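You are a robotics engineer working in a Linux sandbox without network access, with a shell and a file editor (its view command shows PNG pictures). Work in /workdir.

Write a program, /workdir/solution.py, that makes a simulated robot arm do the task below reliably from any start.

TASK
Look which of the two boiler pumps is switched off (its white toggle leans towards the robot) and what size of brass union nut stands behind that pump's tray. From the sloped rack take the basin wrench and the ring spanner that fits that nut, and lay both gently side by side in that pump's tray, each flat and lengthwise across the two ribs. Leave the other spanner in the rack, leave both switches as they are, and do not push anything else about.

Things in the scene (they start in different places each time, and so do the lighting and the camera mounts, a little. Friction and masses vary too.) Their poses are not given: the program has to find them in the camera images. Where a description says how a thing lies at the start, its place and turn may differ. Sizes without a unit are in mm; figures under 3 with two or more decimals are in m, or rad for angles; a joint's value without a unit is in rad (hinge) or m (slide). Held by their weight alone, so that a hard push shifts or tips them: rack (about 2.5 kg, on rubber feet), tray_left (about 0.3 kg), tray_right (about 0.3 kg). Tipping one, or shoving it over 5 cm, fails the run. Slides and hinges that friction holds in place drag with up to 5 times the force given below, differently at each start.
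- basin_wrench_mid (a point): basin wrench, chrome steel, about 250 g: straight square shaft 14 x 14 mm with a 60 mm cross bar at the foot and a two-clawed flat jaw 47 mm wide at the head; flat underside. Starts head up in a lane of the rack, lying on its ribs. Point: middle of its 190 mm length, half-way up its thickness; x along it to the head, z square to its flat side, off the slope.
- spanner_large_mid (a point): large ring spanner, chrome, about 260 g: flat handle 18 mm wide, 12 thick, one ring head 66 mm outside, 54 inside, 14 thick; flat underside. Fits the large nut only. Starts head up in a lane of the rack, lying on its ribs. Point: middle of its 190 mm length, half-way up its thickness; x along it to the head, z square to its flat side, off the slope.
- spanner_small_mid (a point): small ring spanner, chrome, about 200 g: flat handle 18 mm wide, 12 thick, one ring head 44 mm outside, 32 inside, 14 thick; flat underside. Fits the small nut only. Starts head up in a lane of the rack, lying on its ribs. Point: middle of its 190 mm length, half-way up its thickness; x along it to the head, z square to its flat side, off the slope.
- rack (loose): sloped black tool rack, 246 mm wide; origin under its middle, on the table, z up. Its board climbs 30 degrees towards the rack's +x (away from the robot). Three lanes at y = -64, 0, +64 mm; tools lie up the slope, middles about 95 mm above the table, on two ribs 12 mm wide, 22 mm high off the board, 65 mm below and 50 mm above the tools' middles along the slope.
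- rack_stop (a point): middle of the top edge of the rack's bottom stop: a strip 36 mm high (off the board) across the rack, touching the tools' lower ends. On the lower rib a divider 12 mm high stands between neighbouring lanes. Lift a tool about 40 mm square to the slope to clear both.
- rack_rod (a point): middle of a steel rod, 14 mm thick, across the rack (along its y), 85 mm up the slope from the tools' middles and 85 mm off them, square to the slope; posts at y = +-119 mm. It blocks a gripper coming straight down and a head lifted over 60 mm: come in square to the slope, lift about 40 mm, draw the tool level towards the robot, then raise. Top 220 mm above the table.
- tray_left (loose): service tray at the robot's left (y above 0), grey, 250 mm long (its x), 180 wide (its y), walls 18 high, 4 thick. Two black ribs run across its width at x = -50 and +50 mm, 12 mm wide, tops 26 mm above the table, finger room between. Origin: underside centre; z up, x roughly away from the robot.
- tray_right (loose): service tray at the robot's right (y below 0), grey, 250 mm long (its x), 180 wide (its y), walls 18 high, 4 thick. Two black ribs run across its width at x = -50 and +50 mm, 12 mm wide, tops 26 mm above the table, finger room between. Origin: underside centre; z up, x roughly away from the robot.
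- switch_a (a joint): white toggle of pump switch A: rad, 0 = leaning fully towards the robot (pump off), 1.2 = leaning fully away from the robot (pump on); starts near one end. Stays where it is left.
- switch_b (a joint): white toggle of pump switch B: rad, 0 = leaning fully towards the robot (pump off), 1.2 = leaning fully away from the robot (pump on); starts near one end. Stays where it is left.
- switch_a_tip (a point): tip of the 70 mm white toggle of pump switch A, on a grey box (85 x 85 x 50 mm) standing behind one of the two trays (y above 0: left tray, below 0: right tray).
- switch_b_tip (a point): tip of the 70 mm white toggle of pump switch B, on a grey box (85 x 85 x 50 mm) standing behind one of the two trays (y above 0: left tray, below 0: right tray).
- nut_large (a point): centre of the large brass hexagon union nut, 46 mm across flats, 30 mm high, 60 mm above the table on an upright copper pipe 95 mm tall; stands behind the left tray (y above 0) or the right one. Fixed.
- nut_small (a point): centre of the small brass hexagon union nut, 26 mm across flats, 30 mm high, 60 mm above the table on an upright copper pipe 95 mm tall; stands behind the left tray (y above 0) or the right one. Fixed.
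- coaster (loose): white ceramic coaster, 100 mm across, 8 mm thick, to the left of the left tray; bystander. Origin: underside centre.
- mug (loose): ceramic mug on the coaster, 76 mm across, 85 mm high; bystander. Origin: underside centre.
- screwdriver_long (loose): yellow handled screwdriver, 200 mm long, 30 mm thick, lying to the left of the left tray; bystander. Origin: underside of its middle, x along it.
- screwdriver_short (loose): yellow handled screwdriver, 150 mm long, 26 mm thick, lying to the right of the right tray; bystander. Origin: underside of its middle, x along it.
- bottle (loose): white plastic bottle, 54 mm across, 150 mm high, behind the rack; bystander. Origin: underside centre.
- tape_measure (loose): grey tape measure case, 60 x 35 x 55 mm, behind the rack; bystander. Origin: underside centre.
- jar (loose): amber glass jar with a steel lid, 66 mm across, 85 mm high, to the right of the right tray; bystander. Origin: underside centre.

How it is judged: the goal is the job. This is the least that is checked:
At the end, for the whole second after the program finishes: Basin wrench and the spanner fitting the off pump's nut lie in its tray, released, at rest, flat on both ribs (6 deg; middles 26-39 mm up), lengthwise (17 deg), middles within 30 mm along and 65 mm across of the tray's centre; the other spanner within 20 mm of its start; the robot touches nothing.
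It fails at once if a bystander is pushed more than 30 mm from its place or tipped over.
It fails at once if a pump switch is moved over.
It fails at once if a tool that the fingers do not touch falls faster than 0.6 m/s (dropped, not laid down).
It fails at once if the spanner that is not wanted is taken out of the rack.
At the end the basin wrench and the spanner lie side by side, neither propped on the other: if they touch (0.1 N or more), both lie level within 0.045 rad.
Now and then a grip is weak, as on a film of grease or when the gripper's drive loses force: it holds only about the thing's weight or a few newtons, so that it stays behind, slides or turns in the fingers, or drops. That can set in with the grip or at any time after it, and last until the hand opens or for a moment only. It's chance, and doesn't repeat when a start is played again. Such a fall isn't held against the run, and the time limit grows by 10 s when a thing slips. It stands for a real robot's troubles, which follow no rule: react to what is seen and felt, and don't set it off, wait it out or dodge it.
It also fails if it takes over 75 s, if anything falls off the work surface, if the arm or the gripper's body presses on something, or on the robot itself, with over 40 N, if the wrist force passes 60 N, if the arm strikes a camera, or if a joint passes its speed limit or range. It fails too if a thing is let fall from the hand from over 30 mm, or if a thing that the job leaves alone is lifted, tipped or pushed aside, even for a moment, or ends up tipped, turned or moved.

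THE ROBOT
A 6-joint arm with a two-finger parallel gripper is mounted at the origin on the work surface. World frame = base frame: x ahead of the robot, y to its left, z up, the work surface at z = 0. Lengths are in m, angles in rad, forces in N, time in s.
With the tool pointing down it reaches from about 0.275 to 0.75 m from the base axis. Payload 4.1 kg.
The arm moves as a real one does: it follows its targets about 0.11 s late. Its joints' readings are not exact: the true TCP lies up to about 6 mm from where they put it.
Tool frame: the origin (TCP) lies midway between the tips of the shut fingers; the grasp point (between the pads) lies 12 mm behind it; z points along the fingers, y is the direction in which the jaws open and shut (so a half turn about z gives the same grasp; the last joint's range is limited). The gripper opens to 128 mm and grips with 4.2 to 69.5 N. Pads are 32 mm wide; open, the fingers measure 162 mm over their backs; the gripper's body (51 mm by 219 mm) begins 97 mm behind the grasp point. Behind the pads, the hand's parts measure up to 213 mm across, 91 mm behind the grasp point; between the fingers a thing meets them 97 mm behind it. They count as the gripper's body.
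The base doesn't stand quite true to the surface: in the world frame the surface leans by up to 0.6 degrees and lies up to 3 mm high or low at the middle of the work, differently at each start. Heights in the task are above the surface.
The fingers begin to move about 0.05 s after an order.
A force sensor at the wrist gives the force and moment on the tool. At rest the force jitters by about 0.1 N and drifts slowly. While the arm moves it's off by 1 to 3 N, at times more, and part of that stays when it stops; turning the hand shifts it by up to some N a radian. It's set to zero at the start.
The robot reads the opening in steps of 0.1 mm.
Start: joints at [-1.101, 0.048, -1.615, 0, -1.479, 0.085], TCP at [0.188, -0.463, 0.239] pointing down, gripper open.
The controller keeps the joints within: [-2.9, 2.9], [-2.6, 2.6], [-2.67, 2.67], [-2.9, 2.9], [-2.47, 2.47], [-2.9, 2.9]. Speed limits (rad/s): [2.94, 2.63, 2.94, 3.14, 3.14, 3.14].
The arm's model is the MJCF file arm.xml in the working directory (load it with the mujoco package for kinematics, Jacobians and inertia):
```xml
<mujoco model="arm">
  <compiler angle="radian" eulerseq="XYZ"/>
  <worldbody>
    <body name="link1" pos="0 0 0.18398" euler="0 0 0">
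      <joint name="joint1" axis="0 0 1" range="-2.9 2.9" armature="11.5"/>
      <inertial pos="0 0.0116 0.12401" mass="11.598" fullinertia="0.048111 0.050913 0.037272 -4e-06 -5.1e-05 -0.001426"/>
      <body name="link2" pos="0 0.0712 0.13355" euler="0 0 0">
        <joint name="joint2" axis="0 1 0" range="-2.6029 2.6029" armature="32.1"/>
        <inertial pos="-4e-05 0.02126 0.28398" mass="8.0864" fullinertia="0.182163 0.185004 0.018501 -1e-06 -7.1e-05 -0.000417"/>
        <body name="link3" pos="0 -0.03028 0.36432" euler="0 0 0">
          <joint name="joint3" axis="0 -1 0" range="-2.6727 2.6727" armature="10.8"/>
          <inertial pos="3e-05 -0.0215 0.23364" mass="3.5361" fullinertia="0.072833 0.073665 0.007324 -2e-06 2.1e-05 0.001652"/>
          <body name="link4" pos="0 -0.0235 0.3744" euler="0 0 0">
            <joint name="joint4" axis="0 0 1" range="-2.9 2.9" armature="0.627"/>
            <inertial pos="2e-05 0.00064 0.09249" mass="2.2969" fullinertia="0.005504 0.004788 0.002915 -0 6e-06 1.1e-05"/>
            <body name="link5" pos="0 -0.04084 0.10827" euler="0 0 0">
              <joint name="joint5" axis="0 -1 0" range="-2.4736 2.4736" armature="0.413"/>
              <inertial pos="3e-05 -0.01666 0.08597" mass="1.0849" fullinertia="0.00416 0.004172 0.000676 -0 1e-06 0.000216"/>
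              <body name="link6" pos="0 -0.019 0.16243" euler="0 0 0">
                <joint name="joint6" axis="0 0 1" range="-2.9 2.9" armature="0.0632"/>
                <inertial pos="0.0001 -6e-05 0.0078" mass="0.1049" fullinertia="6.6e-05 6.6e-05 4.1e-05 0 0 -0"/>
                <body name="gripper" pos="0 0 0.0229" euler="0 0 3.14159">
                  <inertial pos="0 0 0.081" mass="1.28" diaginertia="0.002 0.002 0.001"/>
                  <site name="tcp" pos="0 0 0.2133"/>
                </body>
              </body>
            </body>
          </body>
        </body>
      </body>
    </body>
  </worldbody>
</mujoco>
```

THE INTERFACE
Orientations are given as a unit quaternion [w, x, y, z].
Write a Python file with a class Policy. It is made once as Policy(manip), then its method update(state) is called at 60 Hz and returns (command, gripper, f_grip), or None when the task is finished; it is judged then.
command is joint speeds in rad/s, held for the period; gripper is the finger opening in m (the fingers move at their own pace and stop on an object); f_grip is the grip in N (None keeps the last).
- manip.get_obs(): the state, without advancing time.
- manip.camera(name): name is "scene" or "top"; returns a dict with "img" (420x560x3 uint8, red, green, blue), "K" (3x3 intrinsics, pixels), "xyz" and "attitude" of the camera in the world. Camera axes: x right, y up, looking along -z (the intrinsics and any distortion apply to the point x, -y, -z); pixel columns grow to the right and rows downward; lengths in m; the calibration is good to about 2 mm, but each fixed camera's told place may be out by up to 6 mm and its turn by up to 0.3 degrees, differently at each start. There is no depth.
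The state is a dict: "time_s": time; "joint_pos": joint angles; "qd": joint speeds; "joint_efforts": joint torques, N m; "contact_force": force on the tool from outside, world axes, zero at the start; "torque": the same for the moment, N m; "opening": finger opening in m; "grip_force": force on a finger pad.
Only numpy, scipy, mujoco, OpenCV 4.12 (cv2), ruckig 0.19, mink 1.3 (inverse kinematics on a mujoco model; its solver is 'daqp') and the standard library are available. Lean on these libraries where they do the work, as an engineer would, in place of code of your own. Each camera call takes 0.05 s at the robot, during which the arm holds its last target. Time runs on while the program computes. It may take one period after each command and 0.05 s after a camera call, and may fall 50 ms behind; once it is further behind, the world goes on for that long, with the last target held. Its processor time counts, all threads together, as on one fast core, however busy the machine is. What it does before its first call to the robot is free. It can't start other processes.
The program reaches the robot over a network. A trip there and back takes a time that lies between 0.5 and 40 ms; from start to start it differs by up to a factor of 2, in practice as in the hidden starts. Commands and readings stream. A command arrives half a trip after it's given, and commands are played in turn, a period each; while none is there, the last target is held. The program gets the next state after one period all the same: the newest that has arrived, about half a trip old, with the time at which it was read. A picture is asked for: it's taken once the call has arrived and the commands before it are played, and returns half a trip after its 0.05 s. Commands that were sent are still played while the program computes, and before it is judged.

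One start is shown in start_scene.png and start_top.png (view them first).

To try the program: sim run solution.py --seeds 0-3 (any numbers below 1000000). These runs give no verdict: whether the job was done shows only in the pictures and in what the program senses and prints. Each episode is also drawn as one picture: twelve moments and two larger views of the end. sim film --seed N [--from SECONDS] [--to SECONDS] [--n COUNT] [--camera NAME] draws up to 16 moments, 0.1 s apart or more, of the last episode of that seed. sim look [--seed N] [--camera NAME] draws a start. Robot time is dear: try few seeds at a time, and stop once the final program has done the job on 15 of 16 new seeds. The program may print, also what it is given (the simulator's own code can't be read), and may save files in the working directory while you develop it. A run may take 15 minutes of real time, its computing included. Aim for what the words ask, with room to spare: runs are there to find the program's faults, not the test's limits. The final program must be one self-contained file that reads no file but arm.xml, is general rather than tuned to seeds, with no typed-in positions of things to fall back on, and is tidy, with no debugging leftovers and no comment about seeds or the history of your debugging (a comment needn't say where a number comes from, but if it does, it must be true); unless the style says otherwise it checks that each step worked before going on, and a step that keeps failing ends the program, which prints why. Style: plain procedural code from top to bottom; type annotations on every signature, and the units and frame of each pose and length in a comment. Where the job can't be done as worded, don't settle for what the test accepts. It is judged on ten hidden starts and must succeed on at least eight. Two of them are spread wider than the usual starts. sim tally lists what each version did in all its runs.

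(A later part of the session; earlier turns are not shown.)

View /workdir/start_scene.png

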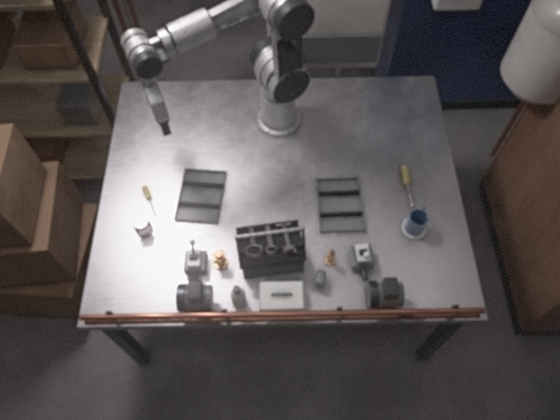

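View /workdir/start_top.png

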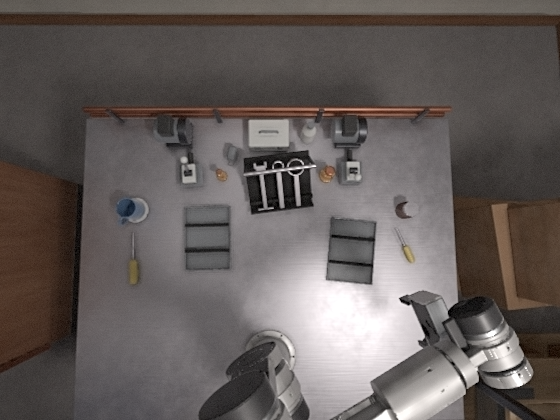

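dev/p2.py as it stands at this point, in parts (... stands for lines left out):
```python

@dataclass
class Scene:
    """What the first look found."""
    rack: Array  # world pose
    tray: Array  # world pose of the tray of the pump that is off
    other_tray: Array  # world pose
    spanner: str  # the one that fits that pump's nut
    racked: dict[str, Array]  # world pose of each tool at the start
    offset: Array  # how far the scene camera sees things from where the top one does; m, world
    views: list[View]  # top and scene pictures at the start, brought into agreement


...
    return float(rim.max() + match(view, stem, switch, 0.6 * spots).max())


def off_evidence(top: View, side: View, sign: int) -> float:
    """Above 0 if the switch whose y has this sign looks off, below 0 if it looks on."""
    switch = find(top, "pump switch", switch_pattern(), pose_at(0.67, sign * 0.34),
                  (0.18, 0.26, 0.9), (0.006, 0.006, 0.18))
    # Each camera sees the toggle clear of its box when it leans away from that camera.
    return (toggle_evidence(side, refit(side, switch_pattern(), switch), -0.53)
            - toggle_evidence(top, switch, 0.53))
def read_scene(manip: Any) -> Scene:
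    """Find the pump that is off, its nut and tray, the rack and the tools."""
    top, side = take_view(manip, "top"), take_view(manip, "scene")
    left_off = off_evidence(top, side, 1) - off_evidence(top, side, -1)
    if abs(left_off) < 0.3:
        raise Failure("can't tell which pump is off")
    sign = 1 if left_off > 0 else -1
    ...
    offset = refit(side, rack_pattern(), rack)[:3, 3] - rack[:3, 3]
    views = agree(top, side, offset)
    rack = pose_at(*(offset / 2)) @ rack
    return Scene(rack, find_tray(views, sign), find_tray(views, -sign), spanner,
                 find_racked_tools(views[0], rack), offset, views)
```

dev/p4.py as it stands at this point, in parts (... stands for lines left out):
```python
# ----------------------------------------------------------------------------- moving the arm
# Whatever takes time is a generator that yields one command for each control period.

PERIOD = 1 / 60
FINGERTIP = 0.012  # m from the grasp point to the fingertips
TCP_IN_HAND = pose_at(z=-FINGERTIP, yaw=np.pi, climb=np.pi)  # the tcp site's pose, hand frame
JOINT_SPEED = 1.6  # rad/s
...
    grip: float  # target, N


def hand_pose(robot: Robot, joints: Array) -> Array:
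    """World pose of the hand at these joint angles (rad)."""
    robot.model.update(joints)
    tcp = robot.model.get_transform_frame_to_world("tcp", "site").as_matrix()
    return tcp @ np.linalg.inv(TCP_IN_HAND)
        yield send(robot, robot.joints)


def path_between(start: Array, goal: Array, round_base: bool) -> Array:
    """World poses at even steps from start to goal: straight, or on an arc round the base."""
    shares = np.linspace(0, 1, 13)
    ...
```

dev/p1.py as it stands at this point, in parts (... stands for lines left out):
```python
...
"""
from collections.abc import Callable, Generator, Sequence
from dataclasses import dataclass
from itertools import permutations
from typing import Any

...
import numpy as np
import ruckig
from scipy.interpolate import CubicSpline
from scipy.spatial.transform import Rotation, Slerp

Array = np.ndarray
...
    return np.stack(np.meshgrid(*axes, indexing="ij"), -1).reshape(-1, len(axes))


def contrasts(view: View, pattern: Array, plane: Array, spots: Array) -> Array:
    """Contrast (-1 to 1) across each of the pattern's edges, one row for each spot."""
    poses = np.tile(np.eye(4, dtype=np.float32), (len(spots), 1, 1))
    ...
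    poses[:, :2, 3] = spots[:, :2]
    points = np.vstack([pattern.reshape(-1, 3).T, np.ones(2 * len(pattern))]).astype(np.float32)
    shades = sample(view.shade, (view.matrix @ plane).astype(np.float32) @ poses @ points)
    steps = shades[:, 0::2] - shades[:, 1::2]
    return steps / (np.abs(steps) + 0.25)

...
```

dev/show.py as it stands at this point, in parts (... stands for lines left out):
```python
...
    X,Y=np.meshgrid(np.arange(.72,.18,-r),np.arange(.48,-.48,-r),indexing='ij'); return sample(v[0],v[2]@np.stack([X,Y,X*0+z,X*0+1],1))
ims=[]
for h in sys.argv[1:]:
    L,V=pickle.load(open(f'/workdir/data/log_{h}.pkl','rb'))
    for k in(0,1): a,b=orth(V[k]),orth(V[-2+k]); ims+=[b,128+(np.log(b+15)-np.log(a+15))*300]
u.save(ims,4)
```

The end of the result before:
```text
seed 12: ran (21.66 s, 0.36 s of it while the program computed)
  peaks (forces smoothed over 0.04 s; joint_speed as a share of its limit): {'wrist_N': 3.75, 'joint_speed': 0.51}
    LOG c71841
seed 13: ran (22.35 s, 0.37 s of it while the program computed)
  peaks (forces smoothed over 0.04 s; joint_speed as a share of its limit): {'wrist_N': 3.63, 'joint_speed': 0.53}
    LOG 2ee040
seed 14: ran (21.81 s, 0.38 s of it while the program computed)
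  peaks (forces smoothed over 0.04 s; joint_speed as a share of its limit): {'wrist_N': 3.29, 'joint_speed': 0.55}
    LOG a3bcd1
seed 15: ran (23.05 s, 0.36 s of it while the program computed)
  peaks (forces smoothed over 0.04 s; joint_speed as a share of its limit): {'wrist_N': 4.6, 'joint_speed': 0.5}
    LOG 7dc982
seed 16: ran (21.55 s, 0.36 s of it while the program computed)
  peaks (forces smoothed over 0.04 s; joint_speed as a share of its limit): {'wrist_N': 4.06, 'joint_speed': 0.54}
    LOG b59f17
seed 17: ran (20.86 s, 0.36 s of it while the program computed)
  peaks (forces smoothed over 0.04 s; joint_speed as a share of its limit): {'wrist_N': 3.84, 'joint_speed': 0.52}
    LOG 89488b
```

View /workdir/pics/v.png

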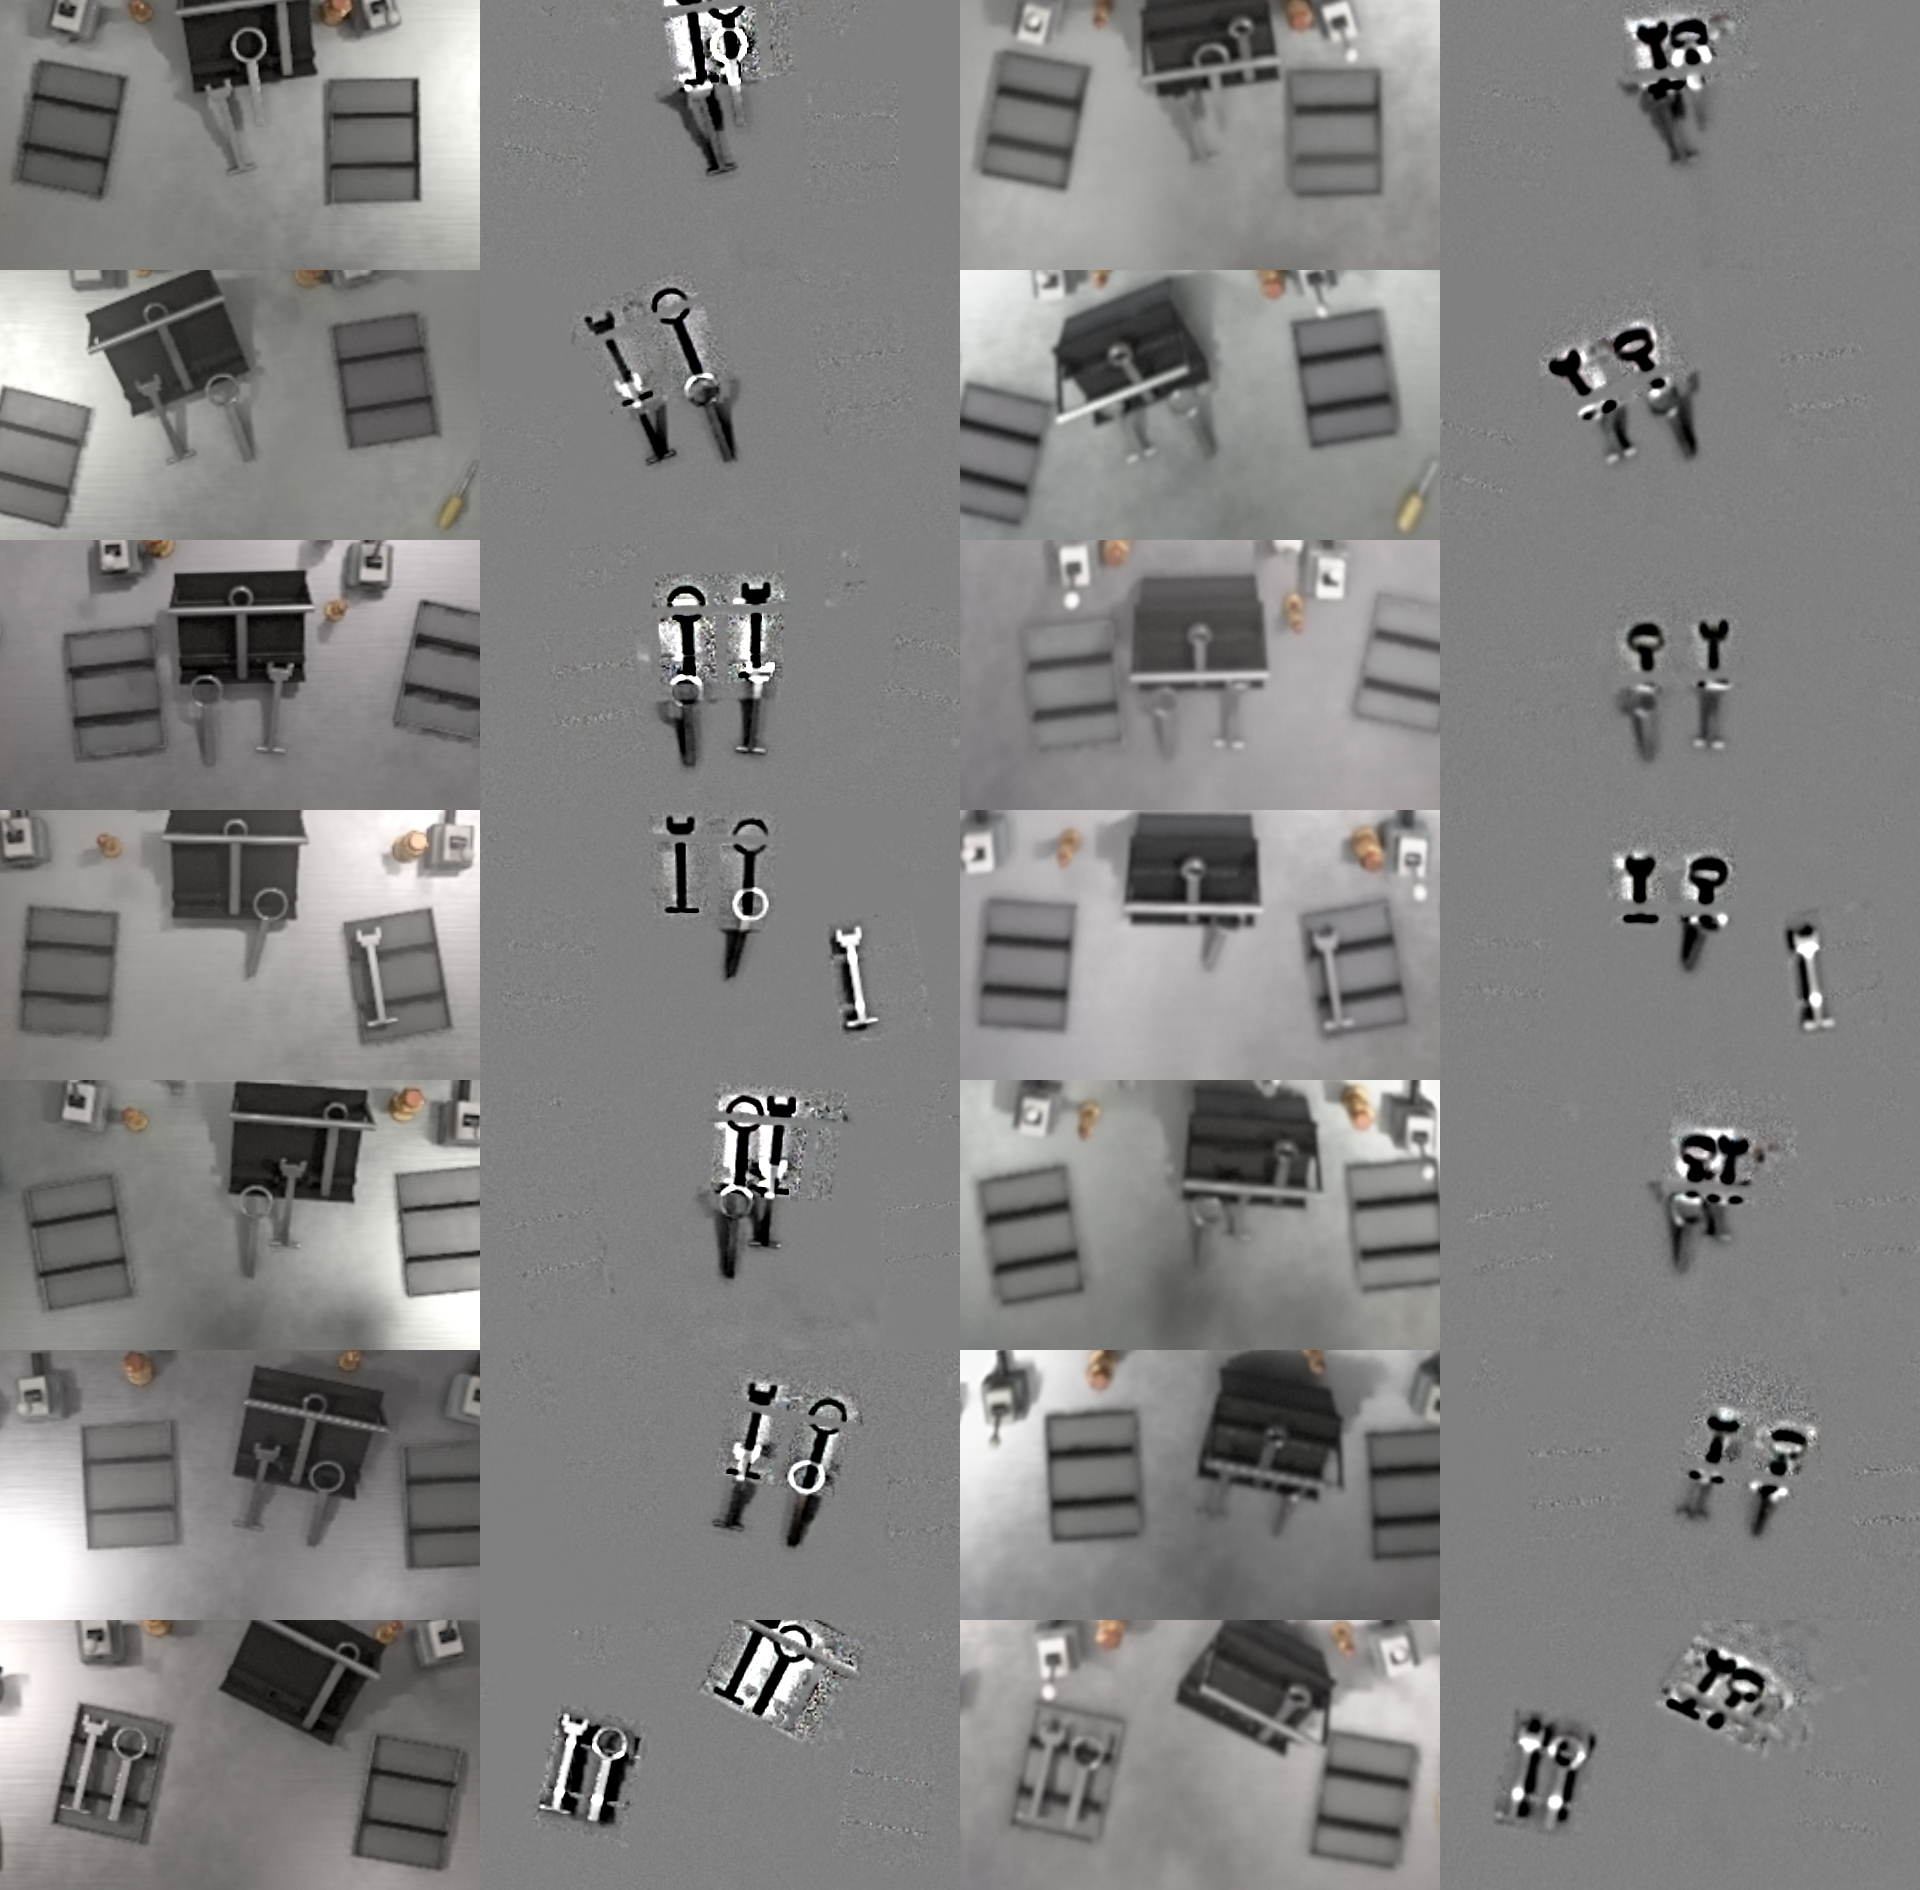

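```bash
cd /workdir/dev; python - <<'E'
s=open('p2.py').read()
s=s.replace('''    racked: dict[str, Array]  # world pose of each tool at the start
''','''    tools: dict[str, Array]  # world pose of each tool when it was last seen
''').replace('"""What the first look found."""','"""What the cameras have found."""').replace("top and scene pictures at the start,","the latest top and scene pictures,")
s=s.replace('''    spanner: str  #''','''    switches: list[Array]  # world poses, on the table under each hub
    spanner: str  #''')
s=s.replace('''def off_evidence(top: View, side: View, sign: int) -> float:
    """Above 0 if the switch whose y has this sign looks off, below 0 if it looks on."""
    switch = find(top, "pump switch", switch_pattern(), pose_at(0.67, sign * 0.34),
                  (0.18, 0.26, 0.9), (0.006, 0.006, 0.18))
''','''def off_evidence(top: View, side: View, switch: Array) -> float:
    """Above 0 if the switch at this world pose looks off, below 0 if it looks on."""
''').replace('''    left_off = off_evidence(top, side, 1) - off_evidence(top, side, -1)
''','''    switches = [find(top, "pump switch", switch_pattern(), pose_at(0.67, sign * 0.34),
                     (0.18, 0.26, 0.9), (0.006, 0.006, 0.18)) for sign in (1, -1)]
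    left_off = off_evidence(top, side, switches[0]) - off_evidence(top, side, switches[1])
''').replace("find_tray(views, -sign), spanner,","find_tray(views, -sign), switches, spanner,")
open('p2.py','w').write(s)

s=open('p4.py').read()
a=s.index('def move(')
s=s[:a]+'''def joint_path(robot: Robot, poses: Array, start: Array) -> CubicSpline:
    """Joint angles (rad) through these world poses, from start, by the share of the way gone."""
    knots = [start]
    for pose in poses[1:]:
        knots.append(solve_joints(robot, pose, knots[-1]))
    return CubicSpline(np.linspace(0, 1, len(knots)), knots)


def plan(robot: Robot, goal: Array, round_base: bool = False) -> tuple[CubicSpline, float]:
    """Joint path from the present target to a world pose of the hand, and its length (m)."""
    poses = path_between(hand_pose(robot), goal, round_base)
    length = np.linalg.norm(np.diff(poses[:, :3, 3], axis=0), axis=1).sum()
    return joint_path(robot, poses, robot.joints), max(length, 1e-4)


def never(robot: Robot) -> bool:
    """The halting test of a move that runs to its end."""
    return False


def move(robot: Robot, goal: Array, speed: float, halt: Callable[[Robot], bool] = never,
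         round_base: bool = False) -> Steps:
    """Move the hand to a world pose at up to speed (m/s), braking early if halt says so."""
    path, length = plan(robot, goal, round_base)
    sweep = max(np.abs(path(path.x, 1)).max(), 1e-4)
    timer = ruckig.Ruckig(1, PERIOD)
    now, after = ruckig.InputParameter(1), ruckig.OutputParameter(1)
    now.target_position = [1.0]
    now.max_velocity = [min(speed / length, JOINT_SPEED / sweep)]
    now.max_acceleration = [min(max(2.5 * speed, 0.8) / length, 3 * JOINT_SPEED / sweep)]
    now.max_jerk = [10 * now.max_acceleration[0]]
    result = ruckig.Result.Working
    while result == ruckig.Result.Working:
        if halt(robot):
            now.control_interface = ruckig.ControlInterface.Velocity
        result = timer.update(now, after)
        after.pass_to_input(now)
        yield send(robot, path(np.clip(after.new_position[0], 0, 1)))


def resting(robot: Robot, reading: str) -> Steps:
    """Let the arm come to rest, then return the mean of one of its readings."""
    yield from wait(robot, 1.5 * ARM_LAG)
    values = []
    for _ in range(6):
        values.append(robot.state[reading])
        yield from wait(robot, PERIOD)
    return np.mean(values, axis=0)


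def probe(robot: Robot, goal: Array, speed: float, free: Array, limit: float,
          halt: Callable[[Robot], bool] = never) -> Steps:
    """Creep to a world pose at speed (m/s). Returns True if something resists by limit (N).

    free is the wrist force (N, world) without contact.
    """
    back = hand_pose(robot)[:3, 3] - goal[:3, 3]
    path, length = plan(robot, goal)
    share = 0.0
    for tick in range(1, round((length / speed + ARM_LAG) / PERIOD)):
        if halt(robot):
            break
        if (robot.state["contact_force"] - free) @ back / length > limit:
            # The target is ahead of the arm: take it back to where the touch was felt.
            for retreat in np.linspace(share, share - speed * ARM_LAG / length, 3)[1:]:
                yield send(robot, path(max(retreat, 0.0)))
            return True
        share = min(tick * PERIOD * speed / length, 1.0)
        yield send(robot, path(share))
    return False

'''
s=s.replace('''def hand_pose(robot: Robot, joints: Array) -> Array:
    """World pose of the hand at these joint angles (rad)."""
    robot.model.update(joints)''','''def hand_pose(robot: Robot) -> Array:
    """World pose of the hand at the present joint target."""
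    robot.model.update(robot.joints)''').replace("PERIOD = 1 / 60\n","PERIOD = 1 / 60  # s\nARM_LAG = 0.12  # s by which the arm trails its target\n").replace("round_base: bool) -> Array","round_base: bool = False) -> Array")
open('p4.py','w').write(s)
E
cat > p3.py <<'E'

# ------------------------------------------------------------- things in the way, as points

def patch(xs: Sequence[float], ys: Sequence[float], zs: Sequence[float]) -> Array:
    """Points at most 7 mm apart that fill the box between these limits (m)."""
    return grid(*[np.linspace(low, high, int(np.ceil((high - low) / 0.007)) + 1)
                  for low, high in (xs, ys, zs)])


def tool_points(name: str, z: float) -> Array:
    """Points that cover a tool's footprint at height z; m, tool frame."""
    half = HANDLE_WIDTH[name] / 2
    points = np.concatenate([patch((-TOOL_HALF_LENGTH, 0.03), (-half, half), (0, 0)),
                             tool_pattern(name)[:, 0]])
    points[:, 2] = z
    return points


def supports(scene: Scene, tools: Sequence[str]) -> Array:
    """Points (m, world) on which a tool could lie: rack, trays and the named tools."""
    wide = (-RACK_HALF_WIDTH, RACK_HALF_WIDTH)
    rack = [patch((-0.095, 0.130), wide, (-0.029, -0.029)),  # board
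            patch((-0.103, -0.099), wide, (0.007, 0.007)),  # stop
            *[patch((x - 0.006, x + 0.006), wide, (-0.007, -0.007)) for x in (-0.065, 0.050)],
            *[patch((-0.071, -0.059), (y, y), (0.005, 0.005)) for y in (-0.032, 0.032)]]
    along, across = [(-half, half) for half in TRAY_HALF]
    tray = [*[patch((x - 0.006, x + 0.006), across, (RIB_TOP, RIB_TOP)) for x in (-0.05, 0.05)],
            *[patch((x, x), across, (0.018, 0.018)) for x in along],
            *[patch(along, (y, y), (0.018, 0.018)) for y in across]]
    return np.concatenate([
        apply(scene.rack @ SLOPE_IN_RACK, np.concatenate(rack)),
        *[apply(pose, np.concatenate(tray)) for pose in (scene.tray, scene.other_tray)],
        *[apply(scene.tools[name], tool_points(name, TOOL_HALF_THICKNESS)) for name in tools]])


def others(name: str) -> list[str]:
    """The two tools besides the named one."""
    return [other for other in HANDLE_WIDTH if other != name]


def obstacles(scene: Scene, name: str) -> Array:
    """Points (m, world) to keep away from while handling the named tool."""
    x, z = ROD
    rod = [patch((x - 0.006, x + 0.006), (-0.126, 0.126), (z - 0.006, z + 0.006)),
           *[patch((x, x), (y, y), (-0.029, z)) for y in (-0.125, -0.113, 0.113, 0.125)]]
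    switch = [patch((-0.043, 0.043), (-0.043, 0.043), (0.064, 0.064)),
              patch((-0.050, 0.050), (-0.013, 0.013), (0.140, 0.140))]
    return np.concatenate([supports(scene, others(name)),
                           apply(scene.rack @ SLOPE_IN_RACK, np.concatenate(rod)),
                           *[apply(pose, np.concatenate(switch)) for pose in scene.switches]])


def hand_boxes(opening: float) -> Array:
    """Corners of boxes round the quarter of the hand where x and y are above 0; m, hand frame."""
    half = opening / 2
    return np.array([[(0, half, -FINGERTIP), (0.016, half + 0.017, 0.040)],  # fingertip
                     [(0, half, 0.040), (0.020, half + 0.043, 0.091)],  # finger
                     [(0, 0, 0.091), (0.026, 0.110, 0.180)],  # body
                     [(0, 0, 0.180), (0.045, 0.045, 0.350)]])  # wrist


TOOL_BOXES = np.array([[(0, 0, -0.007), (TOOL_HALF_LENGTH, 0.033, 0.007)]])  # likewise, tool frame


def clearance(points: Array, boxes: Array, poses: Array | Sequence[Array]) -> float:
    """Least distance (m) between world points and a boxed thing at any of these world poses."""
    least = np.inf
    for pose in poses:
        local = apply(np.linalg.inv(pose), points)
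        local[:, :2] = np.abs(local[:, :2])
        for low, high in boxes:
            gaps = local - np.clip(local, low, high)
            least = min(least, np.einsum("ij,ij->i", gaps, gaps).min())
    return float(np.sqrt(least))


# ------------------------------------------------------------- finding a tool that has moved

def without_tool(view: View, name: str, tool: Array) -> View:
    """The view with a tool, lying at this world pose on the black rack, painted out."""
    pixels = apply(view.matrix, apply(tool, tool_points(name, 0.0)))
    mask = np.zeros(view.shade.shape, np.uint8)
    for column, row in np.round(pixels[:, :2] / pixels[:, 2:]).astype(int).tolist():
        cv2.circle(mask, (column, row), 4, 1, -1)
    bare = cv2.morphologyEx(view.shade, cv2.MORPH_OPEN, np.ones((11, 11), np.uint8))
    return View(view.colour, np.where(mask, bare, view.shade), view.matrix)


def novelty(view: View, empty: View, pattern: Array, plane: Array, spots: Array) -> Array:
    """How well (0 to 1) each spot fits edges that the empty view lacks.

    Chrome can be lighter or darker than what lies under it, but is evenly lit itself.
    """
    pixels = project(view, pattern, plane, spots)
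    now, before = sample(view.shade, pixels), sample(empty.shade, pixels)
    inside = now[:, 0::2]
    edge, old_edge = inside - now[:, 1::2], before[:, 0::2] - before[:, 1::2]
    fresh = np.minimum(np.abs(edge), np.abs(edge - old_edge))
    uneven = np.abs(inside - np.median(inside, axis=1, keepdims=True))
    return np.mean(fresh / (fresh + 0.07) / (1 + (uneven / 0.25) ** 2), axis=1)


def settle(name: str, tool: Array, under: Array) -> Array:
    """World pose in which a tool, with this one's x, y and heading, rests on points or table."""
    flat = pose_at(tool[0, 3], tool[1, 3], yaw=yaw_of(tool))
    footprint = apply(relative(flat, tool), tool_points(name, -TOOL_HALF_THICKNESS)) * (1, 1, 0)
    local = apply(np.linalg.inv(flat), under)
    distances = KDTree(footprint[:, :2]).query(local[:, :2], distance_upper_bound=0.005)[0]
    x, _, z = np.concatenate([footprint, local[np.isfinite(distances)]]).T
    climbs = np.radians(np.arange(-40, 41))
    heights = np.max(z - np.tan(climbs)[:, None] * x, axis=1)
    climb = climbs[heights.argmin()]
    return flat @ pose_at(z=heights.min() + TOOL_HALF_THICKNESS / np.cos(climb), climb=climb)


def locate(scene: Scene, name: str, empty: list[View], under: Array) -> Array:
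    """World pose of a tool wherever it now lies; empty are the views without it."""
    pattern, top = tool_pattern(name), scene.views[0]
    changed = cv2.dilate(cv2.blur(np.abs(top.shade - empty[0].shade), (3, 3)), np.ones((5, 5)))

    def scan(plane: Array, spots: Array) -> Array:
        """World pose of the best of these spots in the top view."""
        scores = np.zeros(len(spots))
        for rows in np.array_split(np.arange(len(spots)), len(spots) // 20000 + 1):
            middles = project(top, np.zeros((1, 3)), plane, spots[rows])
            rows = rows[sample(changed, middles)[:, 0] > 0.06]
            if rows.size:
                scores[rows] = novelty(top, empty[0], pattern, plane, spots[rows])
        x, y, yaw = spots[scores.argmax()]
        return plane @ pose_at(x, y, yaw=yaw)

    def refine(guess: Array) -> tuple[Array, float]:
        """World pose and score of the best fit to both views, near a world pose."""
        (x, y, yaw), score = search(
            lambda spots: sum(weight * novelty(view, bare, pattern, guess, spots)
                              for weight, view, bare in zip((0.75, 0.25), scene.views, empty)),
            (0, 0, 0), (0.015, 0.012, 0.08), (0.003, 0.003, 0.04))
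        return guess @ pose_at(x, y, yaw=yaw), score

    # It may lie in a lane, lean over the rack's stop, or lie about level on a tray or the table.
    slope = scene.rack @ SLOPE_IN_RACK
    across = np.arange(-0.16, 0.16, 0.004)
    in_lane = grid((-0.004, 0, 0.004), across, np.arange(-0.2, 0.21, 0.04))
    leaning = grid(np.arange(-0.10, 0.13, 0.005), across, np.arange(-0.7, 0.71, 0.07))
    level = grid(np.arange(0.15, 0.70, 0.006), np.arange(-0.62, 0.62, 0.006),
                 np.arange(-np.pi, np.pi, 0.08))
    stop = scene.rack @ pose_at(*apply(SLOPE_IN_RACK, (-0.100, 0, 0.014)))
    guesses = [scan(stop @ pose_at(climb=climb), leaning) for climb in (0.3, 0.5)]
    guesses.append(scan(pose_at(z=0.02), level))
    fits = [refine(scan(slope, in_lane))]
    for guess in guesses:
        guess = refine(settle(name, guess, under))[0]
        fits.append(refine(settle(name, guess, under)))
    tool, score = max(fits, key=lambda found: found[1])
    if score < 0.25:
        raise Failure(f"can't see the {name} any more")
    in_its_lane = np.linalg.norm(tool[:2, 3] - fits[0][0][:2, 3]) < 0.005
    return fits[0][0] if in_its_lane and relative(slope, fits[0][0])[0, 3] > -0.008 else tool

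E
cat > p5.py <<'E'

# ------------------------------------------------------------------------ handling the tools

TRAVEL_Z = 0.29  # m, world: the empty hand passes over everything at this height
CARRY_Z = 0.13  # m, world: a tool is levelled at this height
HOVER = 0.050  # m above its place in the tray at which a tool arrives
SLOT_Y = 0.040  # m from the tray's centre line to each tool's
FIRM_GRIP, LIGHT_GRIP = 40.0, 7.0  # N
ATTEMPTS = 5  # for each tool


def hand_is_empty(robot: Robot) -> bool:
    """Whether the fingers have shut further than any handle would let them."""
    return robot.state["opening"] < 0.009


def above(hand: Array) -> Array:
    """Upright world pose at travel height from which the hand comes in to this world pose."""
    x, y, _ = apply(hand, (0, 0, (TRAVEL_Z - hand[2, 3]) / hand[2, 2]))
    outward = max(1.0, 0.30 / np.hypot(x, y))
    return pose_at(x * outward, y * outward, TRAVEL_Z, yaw_of(hand))


def choose_grasp(robot: Robot, scene: Scene, name: str) -> tuple[Array, float]:
    """The hand's pose in the tool frame, and its opening (m), for a clear grasp within reach."""
    tool, points = scene.tools[name], obstacles(scene, name)
    points = points[np.linalg.norm(points[:, :2] - tool[:2, 3], axis=1) < 0.2]
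    head_inward = np.cos(yaw_of(tool) - np.arctan2(tool[1, 3], tool[0, 3])) < -0.5
    choices = []
    for along, tilt, opening in grid((0, -0.012, 0.010, -0.025, -0.040),
                                     (0, -0.25, 0.25, -0.5, 0.5), (0.045, 0.034)):
        hold = pose_at(along, climb=tilt) @ pose_at(yaw=np.pi * head_inward)
        room = min(clearance(points, hand_boxes(opening), [tool @ hold]), 0.008)
        merit = room - 0.08 * abs(along) - 0.004 * abs(tilt) + 0.3 * opening
        choices.append((merit, hold, opening))
    for _, hold, opening in sorted(choices, key=lambda choice: -choice[0]):
        grasp = tool @ hold
        way_in = path_between(above(grasp), grasp @ pose_at(z=0.04))
        if clearance(points, hand_boxes(opening), way_in) < 0.006:
            continue
        try:
            swing = path_between(hand_pose(robot), way_in[0], round_base=True)
            joint_path(robot, np.array([*swing[::3], *way_in[::3], grasp]), robot.joints)
        except Failure:
            continue
        return hold, opening
    raise Failure(f"the {name} lies where the hand can't get at it")


def straddle(robot: Robot, grasp: Array) -> Steps:
    """Lower the open fingers round the handle at this world pose. Returns True if they got there."""
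    for aside in (0.0, 0.010, -0.010):
        yield from move(robot, grasp @ pose_at(y=aside, z=0.030), 0.3)
        free = yield from resting(robot, "contact_force")
        if not (yield from probe(robot, grasp @ pose_at(y=aside), 0.016, free, 4.0)):
            return True
        # Fingertips that are past the handle's middle have met what the tool lies on.
        if relative(grasp, hand_pose(robot))[2, 3] < FINGERTIP:
            yield from move(robot, hand_pose(robot) @ pose_at(z=0.001), 0.05)
            return True
        yield from move(robot, grasp @ pose_at(y=aside, z=0.030), 0.1)
    return False


def centre_by_touch(robot: Robot, width: float) -> Steps:
    """Close until a finger meets a handle of this width (m), then centre the hand on it."""
    hand = hand_pose(robot)
    free = yield from resting(robot, "torque")
    twist = 0.0
    while abs(twist) < 0.08 and robot.state["grip_force"] < 2.0 and not hand_is_empty(robot):
        if robot.opening == 0.0:
            return
        robot.opening = max(robot.opening - 0.030 * PERIOD, 0.0)
        yield from wait(robot, PERIOD)
        twist = (robot.state["torque"] - free) @ hand[:3, 0]
    robot.opening = robot.state["opening"]
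    slack = max(robot.opening - width, 0.0)
    yield from move(robot, hand @ pose_at(y=np.sign(twist) * slack / 2), 0.05)


def ease_fingers(robot: Robot, opening: float) -> Steps:
    """Move the fingers slowly to an opening (m)."""
    ticks = int(abs(opening - robot.state["opening"]) / (0.06 * PERIOD)) + 2
    for target in np.linspace(robot.state["opening"], opening, ticks):
        robot.opening = float(target)
        yield from wait(robot, PERIOD)


def grip(robot: Robot, width: float) -> Steps:
    """Grip a handle of this width (m), afresh if the grip is weak. Returns True if it's held."""
    for _ in range(3):
        yield from ease_fingers(robot, 0.0)
        robot.grip = FIRM_GRIP
        yield from wait(robot, 0.2)
        if abs(robot.state["opening"] - width) > 0.004:
            return False
        if robot.state["grip_force"] > 0.7 * FIRM_GRIP:
            return True
        print("The grip is weak; gripping again.")
        robot.grip = LIGHT_GRIP
        yield from ease_fingers(robot, width + 0.016)
        yield from wait(robot, ARM_LAG)
    return False


def way_out(scene: Scene, tool: Array) -> list[Array]:
    """World poses that take a tool up from this world pose, out from under the rod, and level."""
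    # Straight up clears the stop, and a tool that slips here falls back where it lay.
    poses = [pose_at(z=0.040) @ tool]
    x, y, _ = relative(scene.rack, tool)[:3, 3]
    if abs(y) < RACK_HALF_WIDTH + 0.03:
        if x > -0.06:
            poses.append(pose_at(*(-(x + 0.07) * scene.rack[:3, 0])) @ poses[0])
        x = min(x, -0.15)
    return [*poses, pose_at(*apply(scene.rack, (x, y, CARRY_Z)), yaw_of(tool))]


def way_across(scene: Scene, name: str, start: Array, goal: Array, hold: Array) -> list[Array]:
    """World poses that take a tool from start to goal; hold is the hand's pose, tool frame."""
    points = obstacles(scene, name)
    corner = apply(scene.rack, (-0.15, relative(scene.rack, goal)[1, 3], CARRY_Z))
    high = [pose_at(z=TRAVEL_Z - pose[2, 3]) @ pose for pose in (start, goal)]
    ways = [[goal], [pose_at(*corner, yaw_of(goal)), goal], [*high, goal]]
    rooms = []
    for way in ways:
        hands = np.concatenate([path_between(a @ hold, b @ hold)
                                for a, b in pairwise([start, *way])])
        rooms.append(min(clearance(points, hand_boxes(HANDLE_WIDTH[name]), hands),
                         clearance(points, TOOL_BOXES, hands @ np.linalg.inv(hold))))
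        if rooms[-1] > 0.025:
            return way
    if max(rooms) < 0.004:
        raise Failure(f"there is no room to bring the {name} to the tray")
    return ways[int(np.argmax(np.round(rooms, 3)))]


def lay(robot: Robot, hand: Array) -> Steps:
    """Lower the held tool until the ribs bear it, as expected at this world pose of the hand."""
    free = yield from resting(robot, "contact_force")
    lowest = pose_at(z=-0.014) @ hand
    if not (yield from probe(robot, pose_at(z=0.011) @ hand, 0.020, free, 3.5, hand_is_empty)):
        yield from probe(robot, lowest, 0.006, free, 2.0, hand_is_empty)
    # A light grip lets a tool that is tilted in the fingers swing down onto the second rib.
    robot.grip = LIGHT_GRIP
    yield from wait(robot, 2 * ARM_LAG)
    yield from probe(robot, lowest, 0.005, free, 4.5, hand_is_empty)


def transfer(robot: Robot, scene: Scene, name: str, slot: Array) -> Steps:
    """Make one attempt to take a tool from where it was last seen to a world pose in the tray."""
    tool, width = scene.tools[name], HANDLE_WIDTH[name]
    hold, robot.opening = choose_grasp(robot, scene, name)
    yield from move(robot, above(tool @ hold), 0.8, round_base=True)
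    if not (yield from straddle(robot, tool @ hold)):
        print(f"The fingers found no room beside the {name}.")
        return
    yield from centre_by_touch(robot, width)
    if not (yield from grip(robot, width)):
        print(f"The fingers got no good hold of the {name}.")
        return

    tool = tool @ pose_at(y=relative(tool, hand_pose(robot))[1, 3])
    hold = relative(tool, hand_pose(robot))
    slot = slot @ pose_at(yaw=np.pi * (hold[0, 0] < 0))
    way = way_out(scene, tool)
    way += way_across(scene, name, way[-1], pose_at(z=HOVER) @ slot, hold)
    for pose in way:
        yield from move(robot, pose @ hold, 0.1 if pose is way[0] else 0.35, hand_is_empty)
        if hand_is_empty(robot):
            break
    else:
        yield from lay(robot, slot @ hold)
    if hand_is_empty(robot):
        print(f"The {name} slipped out of the fingers.")


def withdraw(robot: Robot, park: Array, opening: float) -> Steps:
    """Let go, and park the hand at this world pose and opening (m), out of the cameras' way."""
    robot.grip = LIGHT_GRIP
    if not hand_is_empty(robot):
        yield from ease_fingers(robot, max(robot.opening, robot.state["opening"] + 0.014))
        yield from wait(robot, ARM_LAG)
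    yield from move(robot, hand_pose(robot) @ pose_at(z=0.035), 0.3)
    yield from move(robot, above(hand_pose(robot)), 0.6)
    robot.opening = opening
    yield from move(robot, park, 0.8, round_base=True)
    yield from wait(robot, ARM_LAG)


def is_laid(tool: Array, slot: Array) -> bool:
    """Whether a tool lies flat and lengthwise in its slot (both world poses)."""
    error = relative(slot, tool)
    return bool(np.all(np.abs(error[:3, 3]) < (0.020, 0.016, 0.004))
                and np.all(np.abs(error[1:3, 0]) < np.sin(np.radians((8, 2)))))


def do_job(robot: Robot) -> Steps:
    """Read the scene, then move tools until the cameras show both lying in the tray."""
    park, wide_open = hand_pose(robot), robot.opening
    scene = read_scene(robot.manip)
    # The first tool goes on the side away from the rack, so the second needn't pass over it.
    far = SLOT_Y * np.sign(scene.tray[1, 3])
    slots = {name: scene.tray @ pose_at(0.0, y, RIB_TOP + TOOL_HALF_THICKNESS)
             for name, y in ((WRENCH, far), (scene.spanner, -far))}
    attempts = dict.fromkeys(slots, 0)
    empty: dict[str, list[View]] = {}
    name = WRENCH
    while waiting := [tool for tool in slots if not is_laid(scene.tools[tool], slots[tool])]:
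        name = name if name in waiting else waiting[0]
        if attempts[name] == ATTEMPTS:
            raise Failure(f"the {name} isn't in the tray after {ATTEMPTS} attempts")
        attempts[name] += 1
        if name not in empty:
            empty[name] = [without_tool(view, name, scene.tools[name]) for view in scene.views]

        yield from transfer(robot, scene, name, slots[name])
        yield from withdraw(robot, park, wide_open)

        scene.views = agree(take_view(robot.manip, "top"), take_view(robot.manip, "scene"),
                            scene.offset)
        for tool in empty:
            # Only the tool that was handled last can have come to lie on another.
            under = supports(scene, others(tool) if tool == name else [])
            scene.tools[tool] = locate(scene, tool, empty[tool], under)
    print(f"The {WRENCH} and the {scene.spanner} lie in the tray.")


class Policy:
    """Feeds the robot's readings to do_job and hands back its commands."""

    def __init__(self, manip: Any) -> None:
        cv2.setNumThreads(1)
        model = mink.Configuration(mujoco.MjModel.from_xml_path("arm.xml"))
        state = manip.get_obs()
        self.robot = Robot(manip, model, state, np.array(state["joint_pos"]), state["opening"],
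                           LIGHT_GRIP)
        self.steps = do_job(self.robot)

    def update(self, state: dict[str, Any]) -> Command | None:
        self.robot.state = state
        try:
            return next(self.steps, None)
        except Failure as failure:
            print(f"Stopping: {failure}.")
            return None
E
python - <<'E'
s=open('p1.py').read()
s=s.replace("import permutations","import pairwise, permutations").replace("from scipy.spatial.transform import Rotation, Slerp","from scipy.spatial import KDTree\nfrom scipy.spatial.transform import Rotation")
a=s.index("def contrasts"); b=s.index("    steps = shades")
s=s[:a]+'''def project(view: View, points: Array, plane: Array, spots: Array) -> Array:
    """Homogeneous pixel positions (spot, 3, point) of a thing's points (m, its own frame)."""
    poses = np.tile(np.eye(4, dtype=np.float32), (len(spots), 1, 1))
    poses[:, 0, 0] = poses[:, 1, 1] = np.cos(spots[:, 2])
    poses[:, 1, 0] = np.sin(spots[:, 2])
    poses[:, 0, 1] = -poses[:, 1, 0]
    poses[:, :2, 3] = spots[:, :2]
    columns = np.insert(points.reshape(-1, 3), 3, 1.0, axis=1).T.astype(np.float32, order="C")
    return (view.matrix @ plane).astype(np.float32) @ poses @ columns


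def contrasts(view: View, pattern: Array, plane: Array, spots: Array) -> Array:
    """Contrast (-1 to 1) across each of the pattern's edges, one row for each spot."""
    shades = sample(view.shade, project(view, pattern, plane, spots))
'''+s[b:]
open('p1.py','w').write(s)
s=open('p3.py').read()
a=s.index("    def scan"); b=s.index("    def refine")
s=s[:a]+'''    def scan(plane: Array, xs: Array, ys: Array, yaws: Array) -> Array:
        """World pose of the best spot in the top view, of those where the picture has changed."""
        places = grid(xs, ys, (0,))
        change = sample(changed, project(top, np.zeros(3), plane, places))[:, 0]
        places = places[change >= min(0.06, change.max())]
        scores = np.array([novelty(top, empty[0], pattern, plane, places + (0, 0, yaw))
                           for yaw in yaws])
        turn, place = np.unravel_index(scores.argmax(), scores.shape)
        return plane @ pose_at(*places[place], yaws[turn])

'''+s[b:]
a=s.index("    in_lane = grid"); b=s.index("    for guess in guesses")
s=s[:a]+'''    fits = [refine(scan(slope, np.zeros(1), across, np.arange(-0.2, 0.21, 0.04)))]
    stop = scene.rack @ pose_at(*apply(SLOPE_IN_RACK, (-0.100, 0, 0.014)))
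    guesses = [scan(stop @ pose_at(climb=climb), np.arange(-0.10, 0.13, 0.005), across,
                    np.arange(-0.7, 0.71, 0.07)) for climb in (0.3, 0.5)]
    guesses.append(scan(pose_at(z=0.02), np.arange(0.15, 0.70, 0.005),
                        np.arange(-0.62, 0.62, 0.005), np.arange(-np.pi, np.pi, 0.08)))
'''+s[b:]
open('p3.py','w').write(s)
E
cat p1.py p2.py p3.py p4.py p5.py > lib.py
cat > t5.py <<'E'
import lib,pickle,sys,u,time,io,contextlib
from lib import *
def desc(T): return np.round([*T[:3,3]*1e3,np.degrees(yaw_of(T)),np.degrees(np.arcsin(T[2,0]))]).astype(int)
ims=[]
_m=max
def mx(*a,**k):
    if 'key' in k and isinstance(a[0],list): print('    ',[round(x[1],2) for x in a[0]],end=' ')
    return _m(*a,**k)
lib.max=mx
for h in sys.argv[1:]:
    L,V=pickle.load(open(f'/workdir/data/log_{h}.pkl','rb')); it=iter(V); lib.take_view=lambda m,n:View(*next(it))
    with contextlib.redirect_stdout(io.StringIO()): S=read_scene(None)
    for n in(WRENCH,S.spanner):
        e=[without_tool(v,n,S.tools[n]) for v in S.views]; S.views=agree(View(*next(it)),View(*next(it)),S.offset); t=time.process_time()
        T=S.tools[n]=locate(S,n,e,supports(S,others(n))); print(h,n,desc(relative(S.rack,T)),desc(relative(S.tray,T)),'%.2fs'%(time.process_time()-t))
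        for v in S.views:
            p=apply(v.matrix,apply(T,tool_pattern(n).mean(1))); p=p[:,:2]/p[:,2:]; c=p.mean(0).astype(int)-40
            im=cv2.resize(v.colour[c[1]:c[1]+80,c[0]:c[0]+80],None,fx=3,fy=3,interpolation=cv2.INTER_CUBIC)
            for q in np.round((p-c+.5)*3-.5).astype(int).clip(0,239): im[q[1],q[0]]=(255,0,0)
            ims.append(im)
u.save(ims,8)
E
python t5.py $(awk '/LOG/{print $2}' drop.txt) 2dec80 0fbe0c 24750d; sim tally
```

View /workdir/pics/v.png

```text
     [0.38, 0.47, 0.47, 0.47] c71841 basin wrench [-172   58   34   10   17] [ 28 284  34  16  17] 1.26s
     [0.35, 0.63, 0.63, 0.63] c71841 large spanner [-80   1  61   1  11] [126 237  61   7  11] 0.88s
     [0.29, 0.57, 0.57, 0.57] 2ee040 basin wrench [-117   69   46   -2   25] [ -7 445  46  11  25] 0.73s
     [0.32, 0.62, 0.62, 0.62] 2ee040 large spanner [-169  -58   35   -2   17] [-30 311  35  10  17] 0.66s
     [0.32, 0.6, 0.6, 0.6] a3bcd1 basin wrench [-145  -64   39   -6   20] [ -72 -317   39  -11   20] 1.18s
     [0.36, 0.55, 0.55, 0.55] a3bcd1 large spanner [-167   70   35    2   17] [ -83 -181   35   -3   17] 1.08s
     [0.29, 0.29, 0.29, 0.75] 7dc982 basin wrench [-198 -282   33   11    0] [ 6 47 33 -1  0] 0.59s
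     [0.33, 0.65, 0.65, 0.65] 7dc982 large spanner [-120  -58   46  -13   24] [129 251  46 -25  24] 0.46s
     [0.33, 0.57, 0.59, 0.57] b59f17 basin wrench [-104    3   51    1   29] [ 85 314  51 -10  29] 0.95s
     [0.32, 0.55, 0.54, 0.55] b59f17 large spanner [-165   66   36    1   17] [ 37 386  36  -9  17] 0.94s
     [0.31, 0.56, 0.55, 0.55] 89488b basin wrench [-104   69   52   -1   27] [ -17 -257   52  -17   27] 0.84s
     [0.36, 0.68, 0.68, 0.67] 89488b large spanner [-114  -59   48    5   26] [ -60 -378   48  -11   26] 0.75s
     [0.35, 0.37, 0.34, 0.67] 2dec80 basin wrench [-346  290   33   14    0] [ 1 46 33  0  0] 1.21s
     [0.37, 0.36, 0.36, 0.75] 2dec80 large spanner [-327  214   33   14    0] [  2 -31  33   0   0] 1.05s
     [0.75, 0.75, 0.75, 0.75] 0fbe0c basin wrench [-2  9 94 -1 30] [208 493  94   7  30] 1.04s
     [0.35, 0.37, 0.38, 0.65] 0fbe0c small spanner [-284 -472   33  -10    0] [  2 -26  33  -1   0] 0.95s
     [0.34, 0.37, 0.36, 0.67] 24750d basin wrench [-201 -293   33   -8    0] [ 1 43 33  0  0] 1.04s
     [0.35, 0.35, 0.35, 0.75] 24750d large spanner [-211 -367   33   -8    0] [  1 -32  33   0   0] 0.90s
version 1, dev/cap.py: 24 runs, on seeds 0-23; peak wrist force 0 N, highest fall 0 mm, largest shift of a thing to be left alone 0 mm
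version 2, dev/run.py: 2 runs, on seeds 0-1; peak wrist force 0 N, highest fall 0 mm, largest shift of a thing to be left alone 0 mm
version 3, dev/run.py: 3 runs, on seeds 0-2; peak wrist force 51 N, highest fall 0 mm, largest shift of a thing to be left alone 1 mm
version 4, dev/run.py: 6 runs, on seeds 12-17; peak wrist force 5 N, highest fall 66 mm, largest shift of a thing to be left alone 0 mm
The program as it stands hasn't run.
```

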